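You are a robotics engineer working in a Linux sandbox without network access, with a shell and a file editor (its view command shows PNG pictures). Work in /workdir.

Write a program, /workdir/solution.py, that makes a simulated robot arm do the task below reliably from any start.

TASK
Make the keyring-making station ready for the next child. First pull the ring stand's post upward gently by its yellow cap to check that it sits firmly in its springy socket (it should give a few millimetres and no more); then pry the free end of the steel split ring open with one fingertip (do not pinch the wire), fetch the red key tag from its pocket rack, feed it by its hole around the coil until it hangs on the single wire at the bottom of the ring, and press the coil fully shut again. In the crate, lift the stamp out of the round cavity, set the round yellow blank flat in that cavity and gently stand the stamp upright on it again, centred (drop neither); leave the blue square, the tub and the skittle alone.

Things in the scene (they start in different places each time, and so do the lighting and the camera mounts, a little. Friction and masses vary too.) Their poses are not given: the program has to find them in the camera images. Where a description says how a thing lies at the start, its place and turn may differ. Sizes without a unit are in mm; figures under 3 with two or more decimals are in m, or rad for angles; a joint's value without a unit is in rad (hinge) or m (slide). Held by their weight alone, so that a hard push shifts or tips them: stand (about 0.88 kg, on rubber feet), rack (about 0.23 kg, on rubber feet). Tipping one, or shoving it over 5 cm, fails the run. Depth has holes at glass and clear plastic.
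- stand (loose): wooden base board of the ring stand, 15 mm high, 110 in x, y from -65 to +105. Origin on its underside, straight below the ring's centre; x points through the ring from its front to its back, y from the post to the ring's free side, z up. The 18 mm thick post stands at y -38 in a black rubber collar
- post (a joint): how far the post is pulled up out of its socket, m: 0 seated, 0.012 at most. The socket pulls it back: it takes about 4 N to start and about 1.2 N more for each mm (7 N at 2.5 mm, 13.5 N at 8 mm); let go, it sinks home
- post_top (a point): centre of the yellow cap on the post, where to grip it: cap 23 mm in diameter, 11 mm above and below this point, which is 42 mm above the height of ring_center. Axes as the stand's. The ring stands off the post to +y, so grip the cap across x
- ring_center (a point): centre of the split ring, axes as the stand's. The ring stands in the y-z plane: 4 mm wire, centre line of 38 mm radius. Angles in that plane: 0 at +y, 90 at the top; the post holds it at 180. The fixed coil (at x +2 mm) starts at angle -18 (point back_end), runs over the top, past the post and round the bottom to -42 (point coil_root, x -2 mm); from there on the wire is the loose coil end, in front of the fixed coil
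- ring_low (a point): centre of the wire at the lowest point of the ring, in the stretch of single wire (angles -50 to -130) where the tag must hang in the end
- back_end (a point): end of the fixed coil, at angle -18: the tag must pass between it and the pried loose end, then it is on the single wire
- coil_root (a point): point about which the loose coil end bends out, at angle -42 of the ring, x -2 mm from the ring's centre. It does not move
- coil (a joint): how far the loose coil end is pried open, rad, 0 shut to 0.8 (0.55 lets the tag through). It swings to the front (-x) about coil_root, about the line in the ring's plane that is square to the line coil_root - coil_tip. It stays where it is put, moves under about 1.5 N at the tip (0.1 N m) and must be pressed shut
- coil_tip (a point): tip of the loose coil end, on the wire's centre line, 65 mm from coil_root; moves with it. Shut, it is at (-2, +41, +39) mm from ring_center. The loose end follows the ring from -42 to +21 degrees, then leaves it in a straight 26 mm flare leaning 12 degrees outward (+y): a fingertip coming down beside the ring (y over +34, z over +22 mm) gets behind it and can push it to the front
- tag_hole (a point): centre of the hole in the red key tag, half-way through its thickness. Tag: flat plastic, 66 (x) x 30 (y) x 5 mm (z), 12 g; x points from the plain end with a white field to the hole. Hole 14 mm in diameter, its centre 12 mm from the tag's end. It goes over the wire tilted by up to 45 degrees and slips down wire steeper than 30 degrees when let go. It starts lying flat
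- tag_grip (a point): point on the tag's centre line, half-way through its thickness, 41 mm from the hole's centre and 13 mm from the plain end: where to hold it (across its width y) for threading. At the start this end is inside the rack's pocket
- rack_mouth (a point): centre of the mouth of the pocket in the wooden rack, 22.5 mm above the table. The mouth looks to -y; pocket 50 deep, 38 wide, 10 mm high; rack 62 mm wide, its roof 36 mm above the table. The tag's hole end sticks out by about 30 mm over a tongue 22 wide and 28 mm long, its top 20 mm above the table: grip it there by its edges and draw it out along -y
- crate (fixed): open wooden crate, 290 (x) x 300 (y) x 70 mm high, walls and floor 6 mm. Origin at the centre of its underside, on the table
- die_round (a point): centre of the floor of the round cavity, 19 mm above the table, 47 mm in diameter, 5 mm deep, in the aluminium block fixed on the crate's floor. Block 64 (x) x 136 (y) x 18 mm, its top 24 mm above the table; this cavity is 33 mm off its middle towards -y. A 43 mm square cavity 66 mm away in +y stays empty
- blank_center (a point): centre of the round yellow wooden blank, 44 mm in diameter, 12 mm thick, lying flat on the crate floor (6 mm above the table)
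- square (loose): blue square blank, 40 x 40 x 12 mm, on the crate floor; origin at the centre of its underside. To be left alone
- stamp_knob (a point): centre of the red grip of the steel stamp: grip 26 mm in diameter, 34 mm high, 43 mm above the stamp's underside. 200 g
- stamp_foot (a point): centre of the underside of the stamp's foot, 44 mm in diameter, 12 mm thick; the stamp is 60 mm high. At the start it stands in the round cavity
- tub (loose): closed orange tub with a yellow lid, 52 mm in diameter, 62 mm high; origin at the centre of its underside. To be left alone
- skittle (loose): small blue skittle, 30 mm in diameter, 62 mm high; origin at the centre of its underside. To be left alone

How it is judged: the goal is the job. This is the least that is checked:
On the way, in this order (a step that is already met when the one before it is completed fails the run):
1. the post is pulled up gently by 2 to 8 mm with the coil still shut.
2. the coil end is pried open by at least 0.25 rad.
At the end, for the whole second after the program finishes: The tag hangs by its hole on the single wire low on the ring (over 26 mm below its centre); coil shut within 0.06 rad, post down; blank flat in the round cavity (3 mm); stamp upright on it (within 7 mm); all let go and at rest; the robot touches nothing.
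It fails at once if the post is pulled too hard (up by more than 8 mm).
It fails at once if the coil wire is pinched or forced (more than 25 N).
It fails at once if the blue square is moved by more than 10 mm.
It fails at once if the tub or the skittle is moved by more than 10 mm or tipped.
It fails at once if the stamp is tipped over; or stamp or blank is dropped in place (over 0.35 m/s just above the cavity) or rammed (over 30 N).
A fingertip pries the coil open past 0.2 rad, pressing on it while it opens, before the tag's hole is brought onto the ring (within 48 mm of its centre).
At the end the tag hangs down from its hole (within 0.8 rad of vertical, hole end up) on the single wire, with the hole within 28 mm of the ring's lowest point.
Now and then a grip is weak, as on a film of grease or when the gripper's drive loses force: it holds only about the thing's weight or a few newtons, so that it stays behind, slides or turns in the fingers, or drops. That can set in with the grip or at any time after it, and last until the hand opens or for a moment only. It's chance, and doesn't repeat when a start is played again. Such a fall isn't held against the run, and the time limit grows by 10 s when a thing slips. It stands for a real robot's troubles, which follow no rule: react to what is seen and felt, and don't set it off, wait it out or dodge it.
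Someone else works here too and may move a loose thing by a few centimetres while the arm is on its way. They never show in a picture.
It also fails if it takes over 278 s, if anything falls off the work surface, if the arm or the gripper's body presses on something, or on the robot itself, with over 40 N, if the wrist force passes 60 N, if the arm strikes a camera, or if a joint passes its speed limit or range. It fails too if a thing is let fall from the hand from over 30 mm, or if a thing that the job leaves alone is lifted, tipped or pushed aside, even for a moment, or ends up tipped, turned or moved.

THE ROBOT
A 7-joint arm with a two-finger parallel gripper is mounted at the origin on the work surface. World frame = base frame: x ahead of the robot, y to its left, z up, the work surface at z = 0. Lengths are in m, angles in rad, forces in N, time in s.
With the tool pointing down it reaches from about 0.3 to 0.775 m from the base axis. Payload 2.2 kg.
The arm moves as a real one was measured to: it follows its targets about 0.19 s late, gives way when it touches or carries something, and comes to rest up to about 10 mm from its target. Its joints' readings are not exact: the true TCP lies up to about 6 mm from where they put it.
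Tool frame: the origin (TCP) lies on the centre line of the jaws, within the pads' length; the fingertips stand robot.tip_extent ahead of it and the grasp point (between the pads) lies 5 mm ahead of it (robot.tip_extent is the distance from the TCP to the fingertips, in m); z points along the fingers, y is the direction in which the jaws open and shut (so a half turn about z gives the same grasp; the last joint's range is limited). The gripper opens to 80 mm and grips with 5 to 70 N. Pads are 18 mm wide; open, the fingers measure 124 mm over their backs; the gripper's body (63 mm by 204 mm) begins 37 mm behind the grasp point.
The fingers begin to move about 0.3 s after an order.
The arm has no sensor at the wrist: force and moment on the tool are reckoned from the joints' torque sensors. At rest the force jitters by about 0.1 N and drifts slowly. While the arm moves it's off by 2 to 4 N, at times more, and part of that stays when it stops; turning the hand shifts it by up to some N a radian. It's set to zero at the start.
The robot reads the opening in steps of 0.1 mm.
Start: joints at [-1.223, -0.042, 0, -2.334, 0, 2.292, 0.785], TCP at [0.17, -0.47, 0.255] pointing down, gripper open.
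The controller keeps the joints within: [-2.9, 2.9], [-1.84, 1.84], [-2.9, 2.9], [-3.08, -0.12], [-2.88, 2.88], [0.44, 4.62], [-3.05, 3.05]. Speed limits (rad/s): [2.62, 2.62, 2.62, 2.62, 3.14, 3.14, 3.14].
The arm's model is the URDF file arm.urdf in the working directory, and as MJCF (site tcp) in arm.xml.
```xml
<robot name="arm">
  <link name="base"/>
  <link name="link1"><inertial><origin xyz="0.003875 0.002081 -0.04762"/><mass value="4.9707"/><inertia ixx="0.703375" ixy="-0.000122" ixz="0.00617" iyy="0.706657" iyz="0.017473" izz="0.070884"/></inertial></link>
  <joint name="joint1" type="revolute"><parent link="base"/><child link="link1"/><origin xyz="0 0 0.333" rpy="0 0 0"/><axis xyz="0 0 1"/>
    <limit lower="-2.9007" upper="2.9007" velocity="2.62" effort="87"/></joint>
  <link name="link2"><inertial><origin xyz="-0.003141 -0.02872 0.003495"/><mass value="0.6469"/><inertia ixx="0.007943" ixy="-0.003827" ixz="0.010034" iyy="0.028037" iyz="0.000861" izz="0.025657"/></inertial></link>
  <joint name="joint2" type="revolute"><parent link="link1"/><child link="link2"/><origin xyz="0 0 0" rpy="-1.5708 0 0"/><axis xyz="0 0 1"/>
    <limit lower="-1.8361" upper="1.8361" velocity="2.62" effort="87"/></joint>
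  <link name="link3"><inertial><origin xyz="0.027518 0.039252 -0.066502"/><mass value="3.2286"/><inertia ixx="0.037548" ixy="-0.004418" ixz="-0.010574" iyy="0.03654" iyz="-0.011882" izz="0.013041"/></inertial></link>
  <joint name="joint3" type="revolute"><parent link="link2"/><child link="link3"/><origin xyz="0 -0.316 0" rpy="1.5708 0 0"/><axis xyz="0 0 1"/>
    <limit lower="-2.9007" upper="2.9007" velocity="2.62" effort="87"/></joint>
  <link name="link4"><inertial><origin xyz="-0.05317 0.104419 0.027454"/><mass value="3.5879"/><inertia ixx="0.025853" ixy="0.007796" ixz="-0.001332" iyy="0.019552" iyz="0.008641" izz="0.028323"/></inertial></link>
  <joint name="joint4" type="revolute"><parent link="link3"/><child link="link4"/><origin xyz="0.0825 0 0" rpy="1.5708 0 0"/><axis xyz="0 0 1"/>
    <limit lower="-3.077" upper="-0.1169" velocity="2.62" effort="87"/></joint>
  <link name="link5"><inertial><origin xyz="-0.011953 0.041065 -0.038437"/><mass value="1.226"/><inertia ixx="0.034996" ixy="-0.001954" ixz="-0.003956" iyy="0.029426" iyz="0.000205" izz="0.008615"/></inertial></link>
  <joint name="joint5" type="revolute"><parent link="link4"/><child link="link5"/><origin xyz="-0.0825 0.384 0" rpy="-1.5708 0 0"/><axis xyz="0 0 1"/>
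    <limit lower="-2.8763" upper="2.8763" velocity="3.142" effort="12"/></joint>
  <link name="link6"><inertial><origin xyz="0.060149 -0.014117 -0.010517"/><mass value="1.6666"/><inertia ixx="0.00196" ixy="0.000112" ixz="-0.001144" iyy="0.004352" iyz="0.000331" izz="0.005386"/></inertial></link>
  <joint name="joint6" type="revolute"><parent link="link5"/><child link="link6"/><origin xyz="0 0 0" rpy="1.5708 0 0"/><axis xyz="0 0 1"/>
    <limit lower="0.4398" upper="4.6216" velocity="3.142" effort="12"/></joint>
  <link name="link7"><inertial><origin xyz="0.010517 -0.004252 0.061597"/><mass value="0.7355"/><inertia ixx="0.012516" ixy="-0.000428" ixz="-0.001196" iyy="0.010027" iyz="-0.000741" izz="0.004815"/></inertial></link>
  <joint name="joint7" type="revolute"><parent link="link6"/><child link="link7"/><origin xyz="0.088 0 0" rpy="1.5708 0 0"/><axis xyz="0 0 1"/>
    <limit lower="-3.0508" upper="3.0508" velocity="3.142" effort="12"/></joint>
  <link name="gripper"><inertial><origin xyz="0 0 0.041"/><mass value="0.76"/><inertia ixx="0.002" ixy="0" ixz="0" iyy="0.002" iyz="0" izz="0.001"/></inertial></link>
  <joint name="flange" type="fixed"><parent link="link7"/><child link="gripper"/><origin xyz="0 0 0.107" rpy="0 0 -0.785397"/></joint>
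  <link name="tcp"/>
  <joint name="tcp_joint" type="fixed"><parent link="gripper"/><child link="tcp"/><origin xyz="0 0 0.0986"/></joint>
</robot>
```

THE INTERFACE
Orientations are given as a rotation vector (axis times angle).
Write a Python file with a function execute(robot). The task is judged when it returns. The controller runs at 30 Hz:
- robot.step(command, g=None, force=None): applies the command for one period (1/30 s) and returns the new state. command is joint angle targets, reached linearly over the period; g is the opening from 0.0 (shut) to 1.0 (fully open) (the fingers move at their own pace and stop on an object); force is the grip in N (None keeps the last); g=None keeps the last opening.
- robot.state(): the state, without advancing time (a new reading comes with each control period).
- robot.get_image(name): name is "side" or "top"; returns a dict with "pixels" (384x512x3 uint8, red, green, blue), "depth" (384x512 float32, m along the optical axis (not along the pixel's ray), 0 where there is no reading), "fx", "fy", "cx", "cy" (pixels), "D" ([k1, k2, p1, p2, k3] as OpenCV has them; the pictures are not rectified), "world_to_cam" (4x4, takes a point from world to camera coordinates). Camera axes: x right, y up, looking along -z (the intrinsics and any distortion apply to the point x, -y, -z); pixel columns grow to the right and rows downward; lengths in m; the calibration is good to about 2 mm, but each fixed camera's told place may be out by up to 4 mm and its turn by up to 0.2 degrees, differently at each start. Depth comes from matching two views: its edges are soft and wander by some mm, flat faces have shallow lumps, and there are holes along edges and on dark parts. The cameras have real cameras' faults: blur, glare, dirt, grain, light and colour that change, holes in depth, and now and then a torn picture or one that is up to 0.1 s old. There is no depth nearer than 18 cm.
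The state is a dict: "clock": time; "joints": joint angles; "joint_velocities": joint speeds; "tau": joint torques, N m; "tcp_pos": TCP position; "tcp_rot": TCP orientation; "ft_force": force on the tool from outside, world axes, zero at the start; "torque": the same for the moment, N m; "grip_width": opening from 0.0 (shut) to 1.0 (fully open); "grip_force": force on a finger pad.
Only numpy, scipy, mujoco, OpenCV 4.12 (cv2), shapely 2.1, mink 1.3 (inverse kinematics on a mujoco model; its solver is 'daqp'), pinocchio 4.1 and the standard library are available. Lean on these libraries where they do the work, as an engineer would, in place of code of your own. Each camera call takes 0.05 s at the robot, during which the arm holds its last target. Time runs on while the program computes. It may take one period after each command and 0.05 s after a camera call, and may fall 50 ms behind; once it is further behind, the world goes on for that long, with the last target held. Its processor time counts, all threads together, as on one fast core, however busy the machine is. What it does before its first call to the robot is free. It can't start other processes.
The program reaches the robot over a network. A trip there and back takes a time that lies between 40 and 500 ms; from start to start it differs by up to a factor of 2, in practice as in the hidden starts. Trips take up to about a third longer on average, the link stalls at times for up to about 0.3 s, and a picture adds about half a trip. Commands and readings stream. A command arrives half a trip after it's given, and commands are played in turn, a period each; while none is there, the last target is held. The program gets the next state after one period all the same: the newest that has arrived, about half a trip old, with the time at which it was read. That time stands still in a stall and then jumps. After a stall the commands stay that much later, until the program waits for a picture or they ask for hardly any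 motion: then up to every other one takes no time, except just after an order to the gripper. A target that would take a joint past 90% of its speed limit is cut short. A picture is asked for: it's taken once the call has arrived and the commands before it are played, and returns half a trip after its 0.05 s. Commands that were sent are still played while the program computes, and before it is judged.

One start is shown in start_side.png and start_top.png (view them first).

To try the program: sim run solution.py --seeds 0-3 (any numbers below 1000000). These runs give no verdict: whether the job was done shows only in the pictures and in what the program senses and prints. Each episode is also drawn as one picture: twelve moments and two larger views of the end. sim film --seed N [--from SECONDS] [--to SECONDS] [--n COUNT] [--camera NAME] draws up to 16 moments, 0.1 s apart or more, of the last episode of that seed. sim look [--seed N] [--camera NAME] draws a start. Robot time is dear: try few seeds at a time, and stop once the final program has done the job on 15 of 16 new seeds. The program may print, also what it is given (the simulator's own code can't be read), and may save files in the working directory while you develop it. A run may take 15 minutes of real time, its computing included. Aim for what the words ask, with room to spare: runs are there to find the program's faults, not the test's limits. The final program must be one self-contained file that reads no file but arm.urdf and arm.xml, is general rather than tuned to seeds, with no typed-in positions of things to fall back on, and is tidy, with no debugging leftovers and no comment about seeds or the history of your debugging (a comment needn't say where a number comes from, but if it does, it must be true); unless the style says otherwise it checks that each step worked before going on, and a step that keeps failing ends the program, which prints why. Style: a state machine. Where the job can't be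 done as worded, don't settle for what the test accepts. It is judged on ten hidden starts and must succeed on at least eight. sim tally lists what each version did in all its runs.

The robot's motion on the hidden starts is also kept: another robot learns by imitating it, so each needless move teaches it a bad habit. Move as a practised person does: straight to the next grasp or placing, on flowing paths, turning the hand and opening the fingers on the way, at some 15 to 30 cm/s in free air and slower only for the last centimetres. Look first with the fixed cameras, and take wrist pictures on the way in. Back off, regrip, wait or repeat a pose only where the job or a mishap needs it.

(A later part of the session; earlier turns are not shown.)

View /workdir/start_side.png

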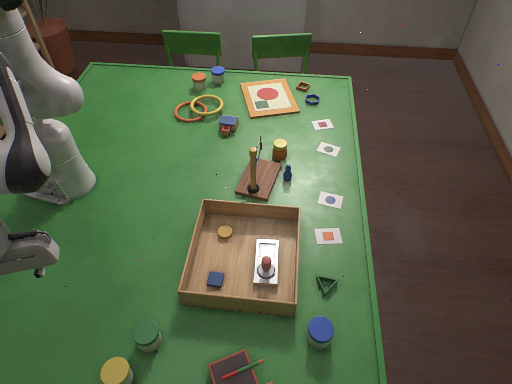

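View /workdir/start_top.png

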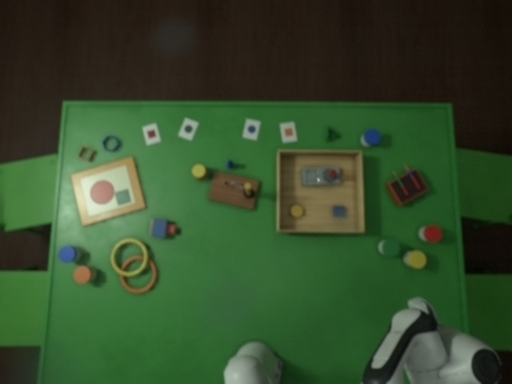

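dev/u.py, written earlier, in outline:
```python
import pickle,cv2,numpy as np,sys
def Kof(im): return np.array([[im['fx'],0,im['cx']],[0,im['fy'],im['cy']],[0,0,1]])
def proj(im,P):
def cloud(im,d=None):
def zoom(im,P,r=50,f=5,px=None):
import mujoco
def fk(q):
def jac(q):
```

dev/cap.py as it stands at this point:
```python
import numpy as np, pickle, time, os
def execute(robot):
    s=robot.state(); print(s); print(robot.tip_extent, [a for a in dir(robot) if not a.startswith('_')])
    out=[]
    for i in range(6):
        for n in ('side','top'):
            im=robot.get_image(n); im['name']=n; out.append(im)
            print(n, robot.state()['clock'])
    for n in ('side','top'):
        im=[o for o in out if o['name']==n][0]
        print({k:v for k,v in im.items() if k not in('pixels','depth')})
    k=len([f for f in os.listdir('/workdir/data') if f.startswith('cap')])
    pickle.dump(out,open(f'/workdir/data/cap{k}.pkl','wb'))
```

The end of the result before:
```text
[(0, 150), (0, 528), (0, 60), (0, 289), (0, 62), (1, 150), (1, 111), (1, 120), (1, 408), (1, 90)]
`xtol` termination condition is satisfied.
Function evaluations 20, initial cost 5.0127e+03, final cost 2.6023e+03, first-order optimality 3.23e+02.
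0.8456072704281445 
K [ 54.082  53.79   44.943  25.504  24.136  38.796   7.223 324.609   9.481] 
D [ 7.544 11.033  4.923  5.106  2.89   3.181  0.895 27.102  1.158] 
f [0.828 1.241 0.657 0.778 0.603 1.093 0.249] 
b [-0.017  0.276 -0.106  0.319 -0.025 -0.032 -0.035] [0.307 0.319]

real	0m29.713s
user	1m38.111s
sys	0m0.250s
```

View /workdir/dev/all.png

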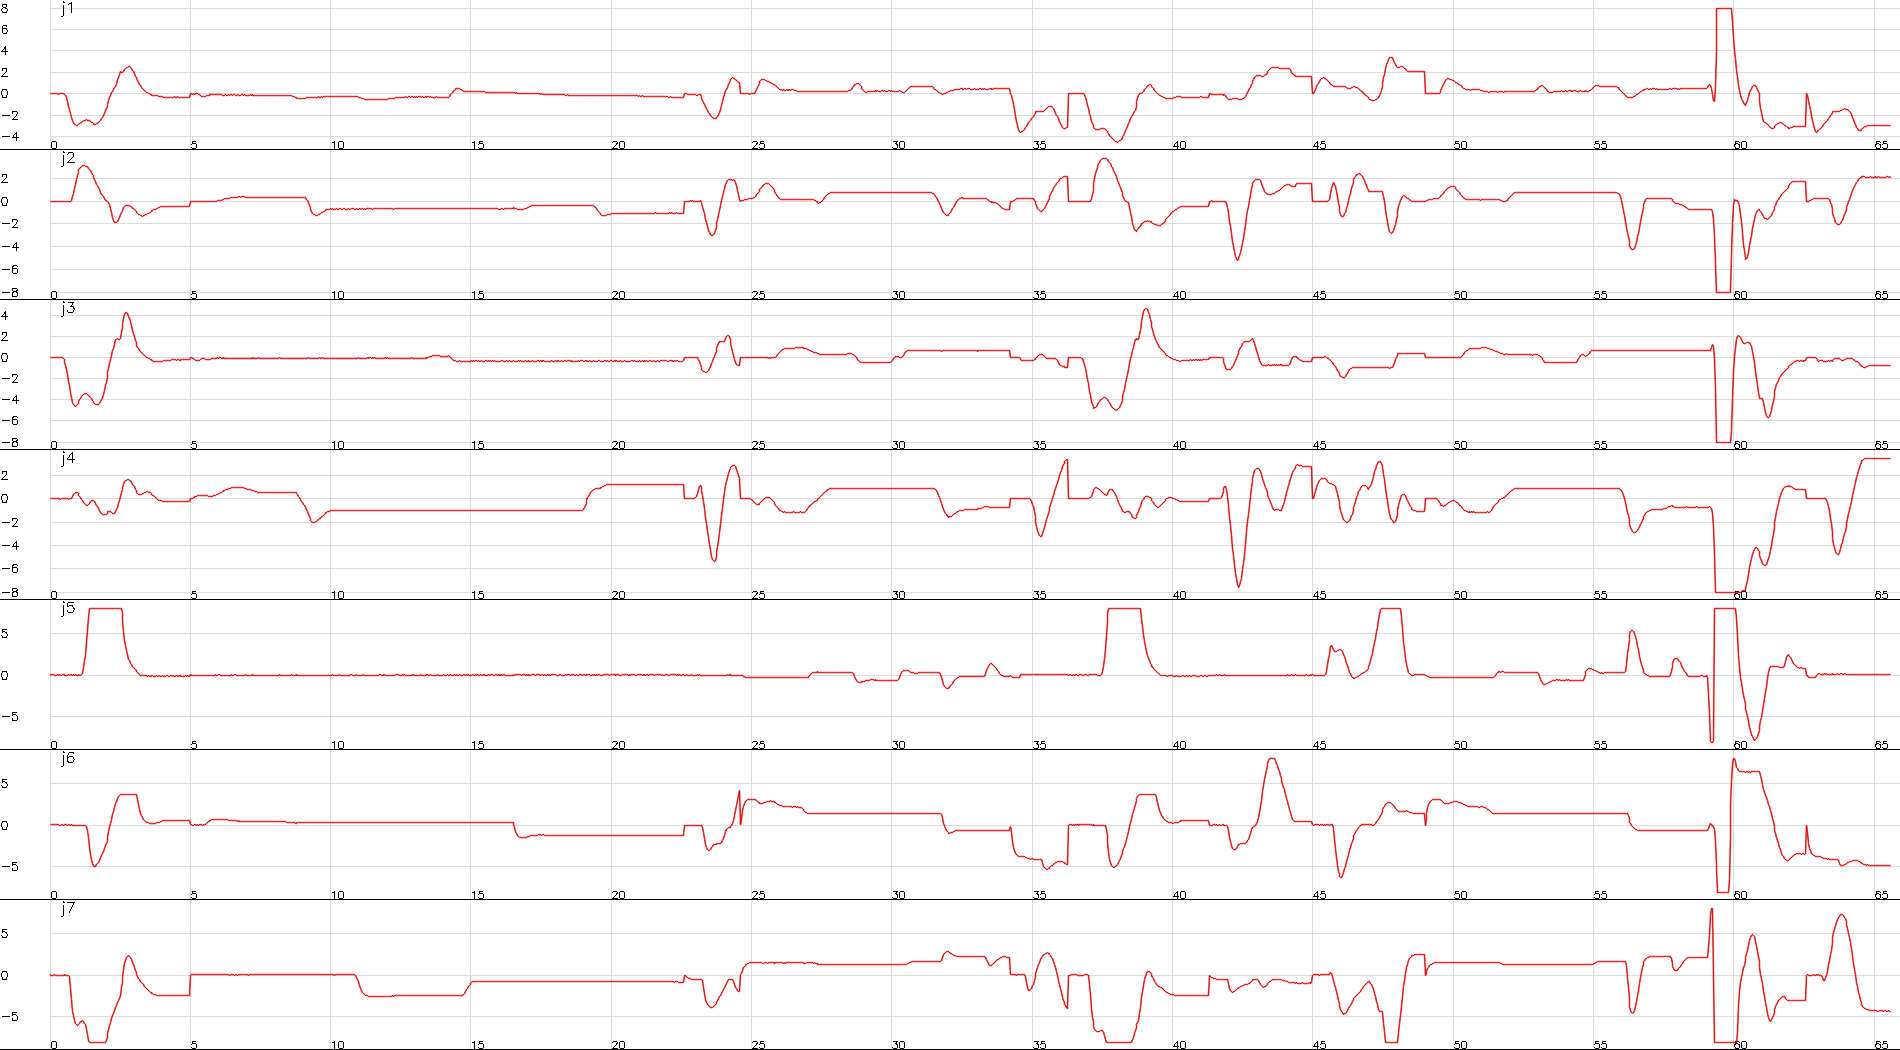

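```bash
cd /workdir; for g in egl osmesa; do MUJOCO_GL=$g python -c "
import mujoco
m=mujoco.MjModel.from_xml_path('arm.xml'); r=mujoco.Renderer(m); print('ok')" 2>&1 | tail -1; done
cat > dev/v.py <<'E'
import sys; sys.path.insert(0,'dev')
from u import *
pts=[]
for f in (0,1):
    log,ims=pickle.load(open(f'data/id{f}.pkl','rb'))
    for i,im in enumerate(ims):
        p,R=fk(im['state']['joints']); d=im['depth'].copy()
        ok=cv2.erode((d>0).astype(np.uint8),np.ones((3,3)))>0
        P=cloud(im)[ok]; L=(P-p)@R
        m=(abs(L[:,0])<.06)&(abs(L[:,1])<.13)&(L[:,2]>-.14)&(L[:,2]<.02)
        if f==0 and (im['name']=='side' or i==9): pts.append(L[m])
cols=[(0,0,220),(0,150,0),(220,0,0),(0,160,200),(200,0,200),(150,150,0),(0,0,0),(100,100,100),(0,100,255)]
def view(a,b,sel):
    im=np.full((700,900,3),255,np.uint8)
    for g in range(-140,141,10):
        c=(150,150,150) if g%50==0 else (230,230,230)
        cv2.line(im,(450+3*g,0),(450+3*g,700),c); cv2.line(im,(0,500+3*g),(900,500+3*g),c)
    for k,L in enumerate(pts):
        for p in L[sel(L)]: cv2.circle(im,(int(450+3000*p[a]),int(500+3000*p[b])),1,cols[k%9],-1)
    return im
cv2.imwrite('dev/all.png',np.vstack([np.hstack([view(1,2,lambda L:L[:,0]<1),view(0,2,lambda L:abs(L[:,1])<.03)]),np.hstack([view(1,0,lambda L:(L[:,2]>-.07)&(L[:,2]<-.04)),view(0,2,lambda L:abs(abs(L[:,1])-.075)<.015)])]))
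E
python dev/v.py
```

View /workdir/dev/all.png

```text
AttributeError: 'NoneType' object has no attribute 'eglQueryString'
AttributeError: 'NoneType' object has no attribute 'glGetError'
```

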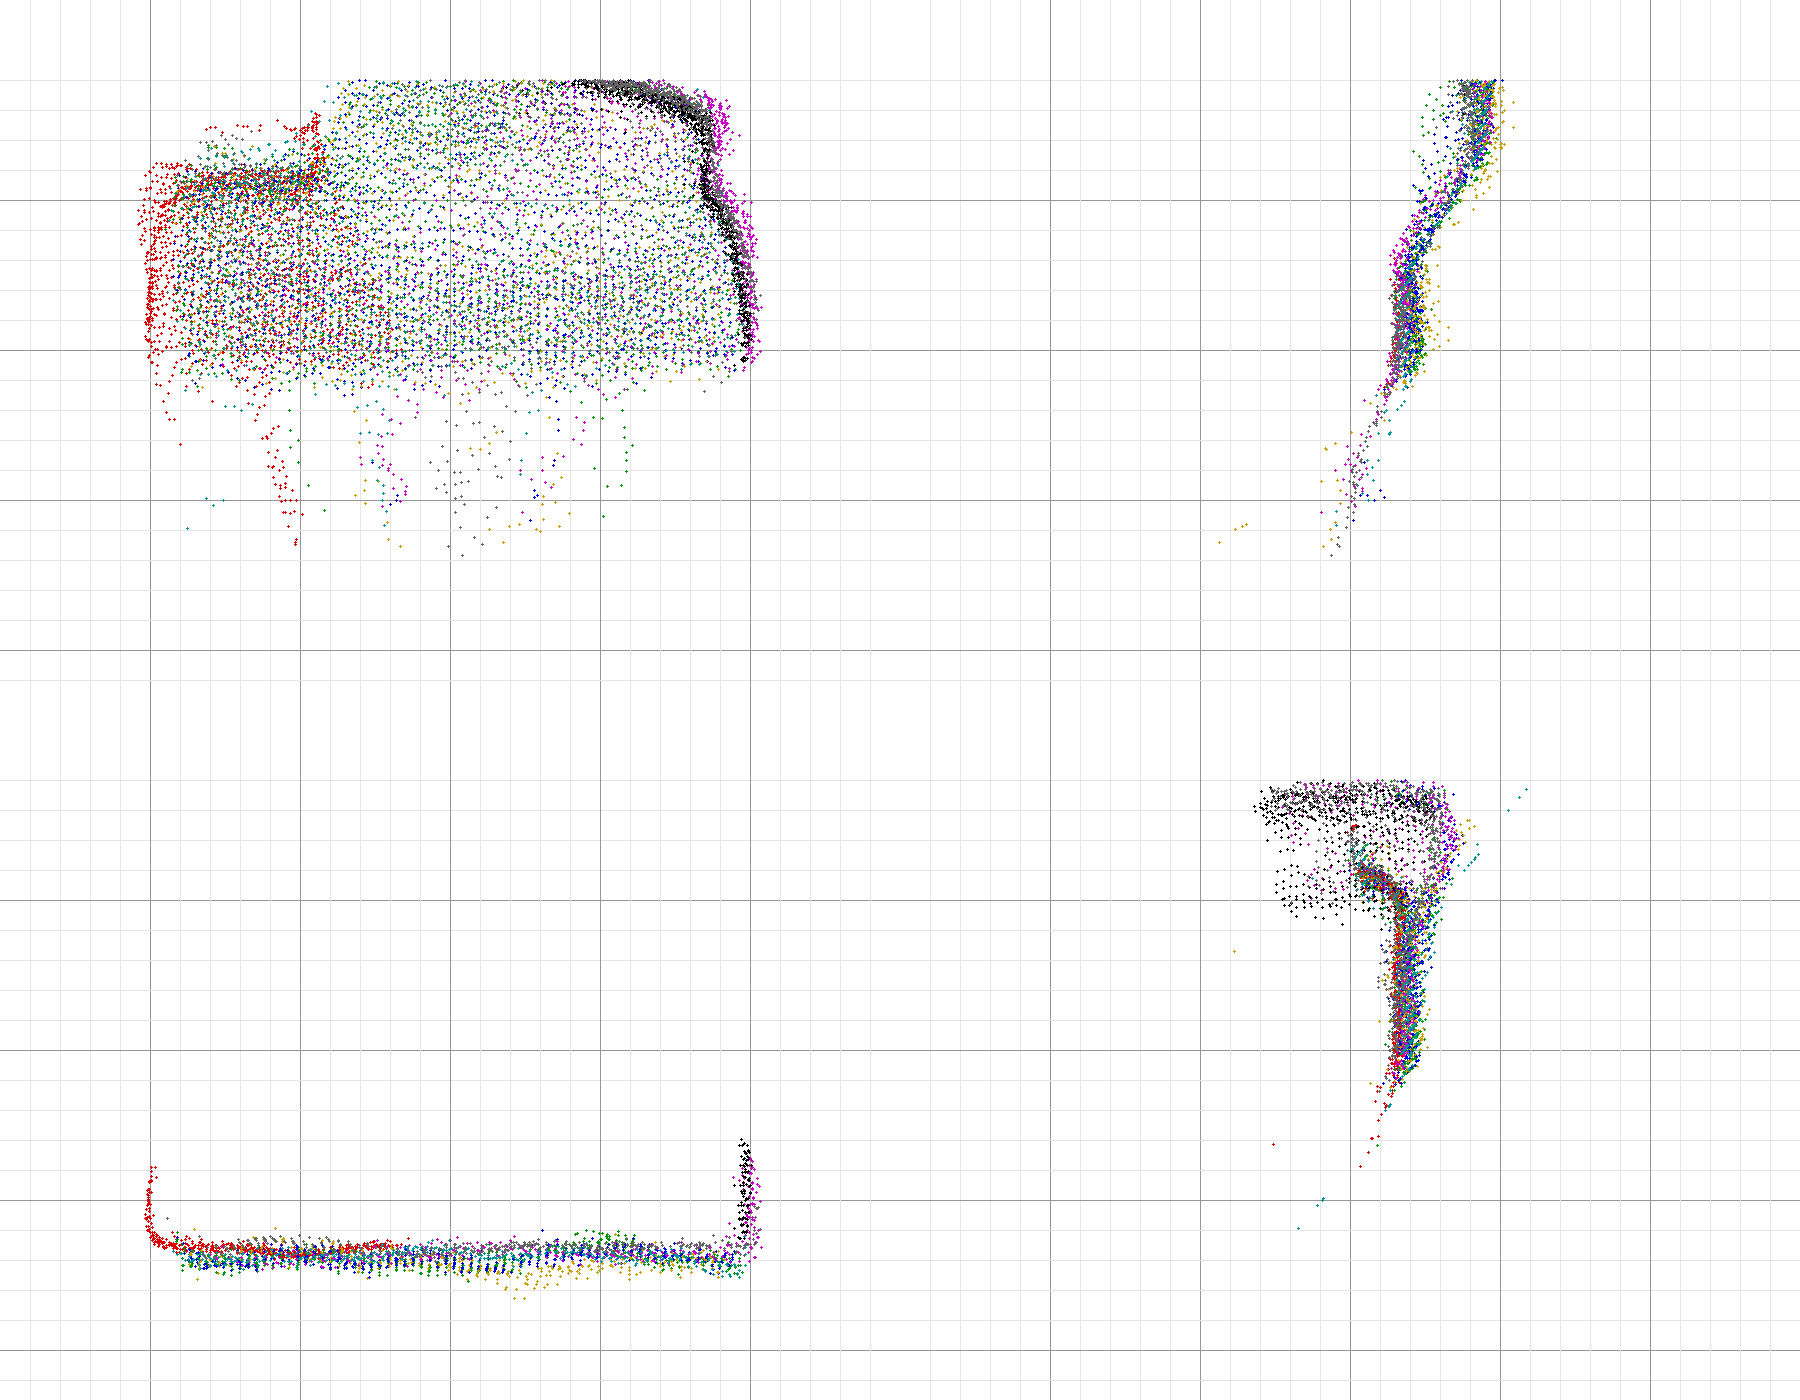

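```bash
mkdir -p /workdir/src; cd /workdir; cat > src/a_head.py <<'E'
"""Readies the keyring-making station: a state machine on top of vision and arm control.

Vision  finds things coarsely in the top camera's height map, then fits their known shapes to
        both colour pictures.  The hand is fitted the same way, which ties what the cameras see
        to what the joints report.
Arm     streams smooth tool paths and cancels the joints' friction and lag.
Job     the states.  Each checks its own result and names the state to go on with.
"""
import os
from collections import Counter, deque

import cv2
import mink
import mujoco
import numpy as np
from scipy.interpolate import CubicSpline
from scipy.spatial.transform import Rotation, RotationSpline

cv2.setNumThreads(1)
MM = 1e-3
DT = 1 / 30
X, Y, Z = np.eye(3)

# Hand, in the tool frame.
TIP = 13.6 * MM
GRASP = 5 * MM
MAX_OPENING = 80 * MM

# Ring stand.  Points on the ring are given from the ring's centre.
RING_HEIGHT = 130 * MM
RING_RADIUS = 38 * MM
CAP = np.array([0, -38, 42]) * MM
COIL_ROOT = np.array([-2, 38 * np.cos(np.radians(-42)), 38 * np.sin(np.radians(-42))]) * MM
COIL_TIP = np.array([-2, 41, 39]) * MM
COIL_AXIS = np.cross(X, COIL_TIP - COIL_ROOT) / np.linalg.norm(COIL_TIP - COIL_ROOT)
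COIL_OPEN = 0.78

# Key tag, along its x axis from the hole's centre.
TAG_HOLE_END, TAG_PLAIN_END = 12 * MM, -54 * MM
TAG_WIDTH = 30 * MM

# Crate.
CRATE_HALF = np.array([145, 150]) * MM
CRATE_FLOOR, CRATE_RIM = 6 * MM, 70 * MM
CAVITY_FLOOR, BLOCK_TOP = 19 * MM, 24 * MM
BLANK_DIAMETER, BLANK_THICKNESS = 44 * MM, 12 * MM
KNOB_DIAMETER, KNOB_HEIGHT, STAMP_WEIGHT = 26 * MM, 43 * MM, 2.0


# ---------------------------------------------------------------- geometry

class Pose:
    """A rigid transform; `a @ b` composes and `a(points)` maps points."""

    def __init__(self, p=(0, 0, 0), R=None):
        self.p = np.array(p, float)
        self.R = np.eye(3) if R is None else R

    def __matmul__(self, other):
        return Pose(self(other.p), self.R @ other.R)

    def __call__(self, points):
        return np.asarray(points) @ self.R.T + self.p

    def inv(self):
        return Pose(-self.p @ self.R, self.R.T)

    def moved(self, offset):
        return Pose(self.p + offset, self.R)

    @property
    def yaw(self):
        return np.arctan2(self.R[1, 0], self.R[0, 0])


def turn(axis, angle):
    return cv2.Rodrigues(np.asarray(axis, float) * angle)[0]


def turn_between(R_from, R_to):
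    return Rotation.from_matrix(R_to @ R_from.T).as_rotvec()


def planar(x, y, yaw=0.0, z=0.0):
    return Pose((x, y, z), turn(Z, yaw))


def norm(v):
    return float(np.linalg.norm(v))


def mm(*values):
    return np.array(values, float) * MM


def box(xs, ys, zs):
    """Corners of a box, from its limits in mm."""
    return np.array([(x, y, z) for x in xs for y in ys for z in zs], float) * MM


def cylinder(diameter, zs, centre=(0, 0), n=14):
    """Rim points of an upright cylinder, from its sizes in mm."""
    a = np.arange(n) * 2 * np.pi / n
    r = diameter / 2 * 1.015
    return np.array([(centre[0] + r * np.cos(t), centre[1] + r * np.sin(t), z) for z in zs for t in a]) * MM


def ring_points(degrees, x):
    a = np.radians(degrees)
    return np.column_stack([np.broadcast_to(x, a.shape), RING_RADIUS * np.cos(a), RING_RADIUS * np.sin(a)])


def coil_swing(angle):
    """The loose end's move, in the ring's frame, when it is pried open by `angle`."""
    R = turn(COIL_AXIS, angle)
    return Pose(COIL_ROOT - R @ COIL_ROOT, R)


LOOSE_END = np.vstack([COIL_TIP, ring_points(np.linspace(21, -42, 5), -2 * MM)])
FIXED_COIL = ring_points(np.linspace(-18, 318, 15), np.linspace(2, -2, 15) * MM)


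# ---------------------------------------------------------------- shapes
# A shape is a list of (colour name, points of a convex part), drawn in that order.

def placed(pose, shape):
    return [(colour, pose(points)) for colour, points in shape]


def block_shape(name, xs, ys, zs):
    return [(name + ' side', box(xs, ys, zs)), (name, box(xs, ys, zs[1:]))]


def disc_shape(name, diameter, zs, centre=(0, 0)):
    return [(name + ' side', cylinder(diameter, zs, centre)), (name, cylinder(diameter, zs[1:], centre))]


def wire_shape(name, line):
    ball = np.vstack([np.eye(3), -np.eye(3)]) * 2.1 * MM
    return [(name, np.vstack([a + ball, b + ball])) for a, b in zip(line[:-1], line[1:])]


def tag_shape():
    outline = np.array([(12, 11), (8, 15), (-50, 15), (-54, 11)], float)
    outline = np.vstack([outline, outline * (1, -1)])
    top, bottom = (np.column_stack([outline, np.full(8, z)]) * MM for z in (2.5, -2.5))
    return [('tag side', np.vstack([top, bottom])), ('tag', top), ('field', box((-48, -18), (-10, 10), (2.5,))),
            ('hole', cylinder(13, (1,)))]


BOARD = placed(Pose(-RING_HEIGHT * Z), block_shape('board', (-55, 55), (-65, 105), (0, 15)) + [
    ('collar', cylinder(34, (15, 21), (0, -38)))])
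POST = [('post', cylinder(18, (21 - RING_HEIGHT / MM, 31), (0, -38)))] + disc_shape('cap', 23, (31, 53), (0, -38))
TAG = tag_shape()
RACK = (block_shape('rack', (-31, 31), (0, 56), (0, 36)) + [('tongue', box((-11, 11), (-28, 0), (0, 20)))])
CRATE = [('crate', box((-145, 145), (-150, 150), (0, 70))), ('rim', box((-145, 145), (-150, 150), (70,))),
         ('inside', box((-139, 139), (-144, 144), (70,)))]
DIE = block_shape('die', (-32, 32), (-35, 101), (6, 24)) + [('cavity', cylinder(47, (24,)))]
BLANK = disc_shape('blank', 44, (0, 12))
STAMP = disc_shape('foot', 44, (5, 12)) + [('neck', cylinder(14, (12, 26)))] + disc_shape('knob', 26, (26, 60))


def stand_shape(coil):
    return BOARD + wire_shape('wire', FIXED_COIL) + wire_shape('wire', coil_swing(coil)(LOOSE_END)) + POST

E
cat > src/b_vision.py <<'E'

# ---------------------------------------------------------------- pictures and shape fitting

class View:
    """One picture with its camera.  `shift` moves the world to where this camera sees it."""
    BLUR = {'side': 0.55, 'top': 1.5}
    rays = {}

    def __init__(self, name, shot):
        self.name = name
        self.rgb = cv2.medianBlur(shot['pixels'], 3) if name == 'top' else shot['pixels']
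        self.rgb = self.rgb.astype(np.float32)
        self.depth = shot['depth']
        self.K = np.array([[shot['fx'], 0, shot['cx']], [0, shot['fy'], shot['cy']], [0, 0, 1]])
        self.D = np.asarray(shot['D'], float)
        flipped = np.diag([1., -1, -1]) @ shot['world_to_cam'][:3]
        self.to_camera = Pose(flipped[:, 3], flipped[:, :3])
        self.eye = self.to_camera.inv().p
        self.shift = np.zeros(3)
        self.before = None

    def project(self, points):
        c = self.to_camera(np.atleast_2d(points) + self.shift)
        xy = c[:, :2] / c[:, 2:]
        r2 = (xy ** 2).sum(1, keepdims=True)
        return xy * (1 + r2 * (self.D[0] + r2 * (self.D[1] + r2 * self.D[4]))) * self.K[0, 0] + self.K[:2, 2]

    def directions(self):
        """The ray of every pixel, in world axes, one unit of depth long."""
        if self.name not in View.rays:
            v, u = np.indices(self.depth.shape, float)
            xy = cv2.undistortPoints(np.dstack([u, v]).reshape(-1, 1, 2), self.K, self.D).reshape(*u.shape, 2)
            View.rays[self.name] = (np.dstack([xy, np.ones_like(u)]) @ self.to_camera.R).astype(np.float32)
        return View.rays[self.name]

    def on_plane(self, uv, z):
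        u, v = np.clip(np.round(uv).astype(int), 0, np.array(self.depth.shape[::-1]) - 1)
        ray, eye = self.directions()[v, u], self.eye - self.shift
        return eye + ray * (z - eye[2]) / ray[2]

    def cloud(self):
        """World point of every pixel (NaN in holes), with depth scaled to put the table at z = 0."""
        rays, eye = self.directions(), (self.eye - self.shift).astype(np.float32)
        points = eye + rays * np.where(self.depth > 0, self.depth, np.nan)[..., None]
        red, green = self.rgb[..., 0], self.rgb[..., 1]
        table = (np.abs(points[..., 2]) < 0.015) & (green > red) & (np.abs(points[..., 1]) < 0.45)
        scale = eye[2] / (eye[2] - np.median(points[table, 2]))
        return eye + (points - eye) * scale

    def window(self, points, margin):
        uv = self.project(points)
        size = np.array(self.depth.shape[::-1])
        low = np.clip(np.floor(uv.min(0) - margin).astype(int), 0, size - 2)
        high = np.clip(np.ceil(uv.max(0) + margin).astype(int), low + 2, size)
        return slice(low[1], high[1]), slice(low[0], high[0])


def paint(view, window, shape, colours, canvas):
    """Draws the shape's parts on a copy of `canvas` (the window's pixels), with smooth edges."""
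    canvas = canvas.copy()
    corner = (window[1].start, window[0].start)
    pixels = (view.project(np.vstack([points for _, points in shape])) - corner).astype(np.float32)
    start = 0
    for colour, points in shape:
        hull = cv2.convexHull(pixels[start:start + len(points)])[:, 0]
        start += len(points)
        u0, v0 = np.maximum(hull.min(0).astype(int) - 1, 0)
        u1, v1 = np.minimum(hull.max(0).astype(int) + 3, canvas.shape[1::-1])
        if u1 <= u0 or v1 <= v0 or len(hull) < 3:
            continue
        edge = np.roll(hull, -1, 0) - hull
        edge /= np.hypot(*edge.T)[:, None] + 1e-9
        across = edge[:, 1:] * (np.arange(u0, u1, dtype=np.float32) - hull[:, :1])
        down = edge[:, :1] * (np.arange(v0, v1, dtype=np.float32) - hull[:, 1:])
        cover = np.clip(0.5 - (across[:, None, :] - down[:, :, None]).max(0), 0, 1)[..., None]
        part = canvas[v0:v1, u0:u1]
        part += cover * (colours[colour] - part)
    return canvas


def band_pass(image, fine, coarse):
    if fine > 0:
        image = cv2.GaussianBlur(image, (0, 0), fine)
    return image - cv2.GaussianBlur(image, (0, 0), coarse)


class Comparison:
    """Compares a drawn shape with the picture around it.

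    Only fine detail is compared, which ignores glare and uneven light.  The parts' colours are
    estimated afresh each time, and pixels that the shape can't explain lose their weight.
    """

    def __init__(self, view, focus, extra_blur):
        self.view, self.coarse = view, 2.0 + view.BLUR[view.name] + 2 * extra_blur
        self.blur = np.hypot(view.BLUR[view.name], extra_blur)
        reach = 2 + int(round(1.5 * self.blur))
        self.window = view.window(np.vstack([points for _, points in focus]), reach + 2 * self.coarse)
        image = view.rgb[self.window]
        inside = paint(view, self.window, focus, {c: 1.0 for c, _ in focus}, np.zeros_like(image[..., :1]))
        disc = cv2.getStructuringElement(cv2.MORPH_ELLIPSE, (2 * reach + 1,) * 2)
        self.near = cv2.dilate((inside > 0.2).astype(np.uint8), disc) > 0
        self.detail = band_pass(image, extra_blur, self.coarse)[self.near]
        self.weight = np.ones(len(self.detail), np.float32)

    def filtered(self, image):
        return band_pass(image, self.blur, self.coarse).reshape(*self.near.shape, -1)[self.near]

    def linearise(self, shapes, steps):
        """Weighted residual at shapes[0] and its derivatives, from the nudged shapes that follow."""
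        names = list(dict.fromkeys(colour for colour, _ in shapes[0]))
        blank = np.zeros((*self.near.shape, len(names)), np.float32)
        masks = self.filtered(paint(self.view, self.window, shapes[0], dict(zip(names, np.eye(len(names), dtype='f'))), blank))
        for _ in range(3):
            weighted = masks * self.weight[:, None]
            solver = np.linalg.solve(weighted.T @ masks + 0.02 * np.eye(len(names)), weighted.T)
            colours = solver @ self.detail
            residual = self.detail - masks @ colours
            spread = (residual.T * self.weight) @ residual / self.weight.sum() + 1.0 * np.eye(3)
            whiten = np.linalg.inv(np.linalg.cholesky(spread)).T
            self.weight = 1 / (1 + ((residual @ whiten) ** 2).sum(1) / 6)
        self.match = 1 - np.abs(residual @ whiten).sum() / np.abs(self.detail @ whiten).sum()
        self.colours = dict(zip(names, colours.astype(np.float32)))
        root = np.sqrt(self.weight)[:, None] / (1 + 1.5 * self.blur)
        slopes = []
        for shape, step in zip(shapes[1:], steps):
            drawn = self.filtered(paint(self.view, self.window, shape, self.colours, np.zeros((*self.near.shape, 3), 'f')))
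            slope = (drawn - masks @ colours) / step
            slopes.append(((slope - masks @ (solver @ slope)) @ whiten * root).ravel())
        return (residual @ whiten * root).ravel(), np.array(slopes).T


def fit(views, scene, guess, spread, focus=None, blurs=(1.5, 1.5, 0.7, 0, 0, 0), extra=None):
    """Finds the values for which `scene(values, view)` looks most like the views.

    `spread` is how far each value may be from its guess, `focus` names the colours whose
    surroundings count, and `extra(values)` adds residuals.  Returns values and each view's match.
    """
    guess, spread = np.array(guess, float), np.array(spread, float)
    values, steps = guess.copy(), spread / 20
    comparisons, last_blur = [], None
    for blur in blurs:
        if blur != last_blur:
            comparisons = [Comparison(v, [part for part in scene(values, v) if focus is None or part[0] in focus], blur)
                           for v in views]
            last_blur = blur
        trials = [values] + list(values + np.diag(steps))
        terms = [c.linearise([scene(t, c.view) for t in trials], steps) for c in comparisons]
        terms.append(((guess - values) / spread, np.diag(1 / spread)))
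        if extra is not None:
            errors = np.array([extra(t) for t in trials])
            terms.append((-errors[0], (errors[1:] - errors[0]).T / steps))
        residual, slopes = (np.concatenate(column) for column in zip(*terms))
        change = np.linalg.lstsq(slopes * spread, residual, rcond=None)[0] * spread
        values += np.clip(1.2 * change, -spread, spread)
    fit.last = comparisons
    return values, [c.match for c in comparisons]


# ---------------------------------------------------------------- coarse search in the top view

class Map:
    """The top picture as a bird's-eye grid of heights and colours over the arm's reach."""
    CELL = 4 * MM
    LOW, HIGH = np.array([0.2, -0.6]), np.array([0.85, 0.6])

    def __init__(self, view, arm_points):
        points, rgb = view.cloud().reshape(-1, 3), view.rgb.reshape(-1, 3)
        keep = np.all((points[:, :2] > self.LOW) & (points[:, :2] < self.HIGH), 1) & (points[:, 2] > -0.02)
        points, rgb = points[keep], rgb[keep]
        high = np.flatnonzero(points[:, 2] > 0.045)
        on_arm = high[np.linalg.norm(points[high, None] - arm_points, axis=2).min(1) < 0.125]
        points, rgb = np.delete(points, on_arm, 0), np.delete(rgb, on_arm, 0)
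        size = np.ceil((self.HIGH - self.LOW) / self.CELL).astype(int) + 1
        cell = np.ravel_multi_index(np.round((points[:, :2] - self.LOW) / self.CELL).astype(int).T, size)
        values = np.column_stack([np.ones(len(cell)), points[:, 2], rgb])
        sums = np.dstack([np.bincount(cell, column, size.prod()).reshape(size) for column in values.T])
        sums = cv2.GaussianBlur(sums, (3, 3), 0.6)
        self.height, red, green, blue = np.moveaxis(sums[..., 1:] / np.maximum(sums[..., :1], 1e-6), 2, 0)
        self.xy = np.moveaxis(np.indices(size), 0, 2) * self.CELL + self.LOW
        self.points = points
        level = (red + green + blue) / 3 + 10
        self.redness, self.blueness = (red - green) / level, (blue - np.maximum(red, green)) / level
        self.yellowness = (np.minimum(red, green) - blue) / level

    def between(self, low, high):
        return (self.height > low * MM) & (self.height < high * MM)

    def local(self, pose):
        return (self.xy - pose.p[:2]) @ pose.R[:2, :2]

    def search(self, layers, radius, yaws, allowed=None):
        """Best pose and score of a pattern.  A layer is (map, inside(x, y), around(x, y)), x and y in mm:
        it scores the map's mean inside less its mean around."""
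        n = int(radius * MM / self.CELL)
        grid = np.moveaxis(np.indices((2 * n + 1,) * 2) - n, 0, 2) * self.CELL / MM
        rows, columns = np.nonzero(np.ones_like(self.height) if allowed is None else allowed)
        if len(rows) == 0:
            return Pose(), 0.0
        crop = tuple(slice(max(i.min() - n, 0), i.max() + n + 1) for i in (rows, columns))
        best = (-np.inf, None)
        for yaw in yaws:
            x, y = np.moveaxis(grid @ turn(Z, yaw)[:2, :2], 2, 0)
            score = 0
            for image, inside, around in layers:
                a = inside(x, y)
                b = around(x, y) & ~a
                kernel = a / max(a.sum(), 1) - b / max(b.sum(), 1)
                score = score + cv2.filter2D(image[crop].astype(np.float32), -1, kernel, borderType=cv2.BORDER_CONSTANT)
            if allowed is not None:
                score = np.where(allowed[crop], score, -np.inf)
            cell = np.unravel_index(score.argmax(), score.shape)
            if score[cell] > best[0]:
                best = (score[cell], planar(*self.xy[crop][cell], yaw))
        return best[1], best[0] / len(layers)


def rectangle(xs, ys):
    return lambda x, y: (x >= xs[0]) & (x <= xs[1]) & (y >= ys[0]) & (y <= ys[1])


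def circle(radius, cx=0, cy=0):
    return lambda x, y: np.hypot(x - cx, y - cy) <= radius


def degrees_range(low, high, step):
    return np.radians(np.arange(low, high, step))


def search_crate(m):
    def rim(x, y):
        return rectangle((-148, 148), (-153, 153))(x, y) & ~rectangle((-136, 136), (-141, 141))(x, y)
    return m.search([(m.between(35, 90), rim, rectangle((-165, 165), (-170, 170)))], 230, degrees_range(-45, 45, 3))


def search_stand(m):
    tall = m.points[(m.points[:, 2] > 0.15) & (m.points[:, 2] < 0.2), :2]
    if len(tall) < 3:
        return Pose(), 0.0
    tall = tall[::1 + len(tall) // 400]
    crowd = np.linalg.norm(tall[:, None] - tall, axis=2) < 0.02
    cap = tall[crowd[crowd.sum(1).argmax()]].mean(0)
    wood = m.between(7, 200) & (m.redness > 0)
    post, score = m.search([(wood, rectangle((-55, 55), (-27, 143)), rectangle((-70, 70), (-42, 158)))], 175,
                           degrees_range(-180, 180, 4), np.linalg.norm(m.xy - cap, axis=2) < 0.007)
    return post @ Pose(mm(0, 38, 0) + RING_HEIGHT * Z), score


def search_rack(m, outside_crate):
    roof = m.between(24, 48) & (m.blueness > 0.05) & outside_crate
    middle, _ = m.search([(roof, circle(28), circle(50))], 50, [0])
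    near = np.linalg.norm(m.xy - middle.p[:2], axis=2) < 0.045
    return m.search([(roof, rectangle((-31, 31), (0, 56)), rectangle((-43, 43), (-12, 68))),
                     (m.between(12, 34), rectangle((-13, 13), (-29, -4)), rectangle((-36, 36), (-40, -4)))],
                    80, degrees_range(-180, 180, 5), near)


def search_die(m, crate, in_crate):
    metal = m.between(14, 90) & (m.yellowness < 0.1)
    return m.search([(metal, rectangle((-32, 32), (-35, 101)), rectangle((-44, 44), (-47, 113)))], 125,
                    crate.yaw + degrees_range(-21, 22, 3), in_crate)


def search_stamp(m, allowed):
    return m.search([(m.between(45, 100), circle(12), circle(34)), (np.clip(m.redness * 2, 0, 1), circle(12), circle(24))],
                    36, [0], allowed)


def search_blank(m, allowed):
    return m.search([(np.clip(m.height / 0.012, 0, 3), circle(18), circle(36)), (m.yellowness * 3, circle(18), circle(36))],
                    36, [0], allowed)

E
cat > dev/t1.py <<'E'
import sys,time; sys.path.insert(0,'dev')
import pickle
exec(open('src/a_head.py').read()+open('src/b_vision.py').read())
np.set_printoptions(precision=2,suppress=True,linewidth=170)
def overlay(view,shape,c,r=50,f=5):
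    u,v=view.project(c)[0].round().astype(int)
    im=cv2.resize(cv2.getRectSubPix(view.rgb,(2*r,2*r),(u-.5,v-.5))[...,::-1].clip(0,255).astype(np.uint8),None,fx=f,fy=f,interpolation=cv2.INTER_CUBIC)
    for n,p in shape:
        h=cv2.convexHull(((view.project(p)-[u-r,v-r]+.5)*f-.5).astype(np.float32))
        cv2.polylines(im,[(h*16).astype(np.int32)],True,(255,0,255),1,cv2.LINE_AA,4)
    return im
if __name__=='__main__':
  tiles=[]
  for k in range(6):
    o=pickle.load(open(f'data/cap{k}.pkl','rb'))
    t=time.process_time()
    s,tp=View('side',o[0]),View('top',o[1])
    m=Map(tp,np.array([[0,0,.3],[.05,-.2,.65],[.15,-.4,.55],[.17,-.47,.35]]))
    crate,sc=search_crate(m); l=np.abs(m.local(crate)); inc=np.all(l<CRATE_HALF-.025,2); out=np.any(l>CRATE_HALF,2)
    R=[(crate,sc),search_stand(m),search_rack(m,out),search_die(m,crate,inc),search_stamp(m,inc)]
    ld=m.local(R[3][0]); R.append(search_blank(m,inc&~rectangle((-50,50),(-55,120))(ld[...,0]*1e3,ld[...,1]*1e3)))
    print(k,time.process_time()-t,*[f'\n   {p.p[:2]*1000} {np.degrees(p.yaw):.0f} s={c:.2f}' for p,c in R])
    sh=placed(R[0][0],CRATE)+placed(R[1][0],stand_shape(0))+placed(R[2][0],RACK)+placed(R[3][0],DIE)+placed(R[4][0].moved(.019*Z),STAMP)+placed(R[5][0].moved(.006*Z),BLANK)
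    tiles.append(overlay(tp,sh,[.55,0,0],130,2.5))
  cv2.imwrite('dev/all.png',np.vstack([np.hstack(tiles[:3]),np.hstack(tiles[3:])]))
E
OMP_NUM_THREADS=1 python dev/t1.py
```

View /workdir/dev/all.png

```text
0 0.33574836099999994 
   [ 528. -204.] -3 s=0.54 
   [574.47 144.53] -16 s=0.71 
   [508. 316.] 5 s=0.73 
   [ 592. -236.] -6 s=0.83 
   [ 592. -236.] 0 s=0.64 
   [ 452. -276.] 0 s=0.62
1 0.2865015300000001 
   [ 576. -196.] 0 s=0.47 
   [627.9  113.17] -12 s=0.88 
   [ 812. -416.] 45 s=0.58 
   [ 636. -212.] -9 s=0.79 
   [ 640. -216.] 0 s=0.74 
   [ 508. -256.] 0 s=0.51
2 0.2941507859999999 
   [ 520. -208.] -3 s=0.49 
   [571.9  137.17] -12 s=0.78 
   [464. 268.] -15 s=0.74 
   [ 588. -216.] 0 s=0.91 
   [ 584. -216.] 0 s=0.68 
   [ 452. -128.] 0 s=0.44
3 0.294399077 
   [ 492. -172.] 0 s=0.48 
   [578.71 137.63] 8 s=0.84 
   [464. 284.] -5 s=0.80 
   [ 552. -212.] 0 s=0.85 
   [ 548. -212.] 0 s=0.62 
   [ 436. -240.] 0 s=0.53
4 0.29552959599999973 
   [ 624. -268.] 3 s=0.60 
   [568.  98.] 0 s=0.87 
   [536. 276.] -20 s=0.85 
   [ 680. -288.] 0 s=0.91 
   [ 680. -284.] 0 s=0.54 
   [ 560. -200.] 0 s=0.48
5 0.2928754969999998 
   [ 504. -132.] 3 s=0.46 
   [616. 146.] 0 s=0.80 
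   [428. 304.] -10 s=0.81 
   [ 560. -156.] -3 s=0.88 
   [ 560. -160.] 0 s=0.63 
   [432. -64.] 0 s=0.64
```

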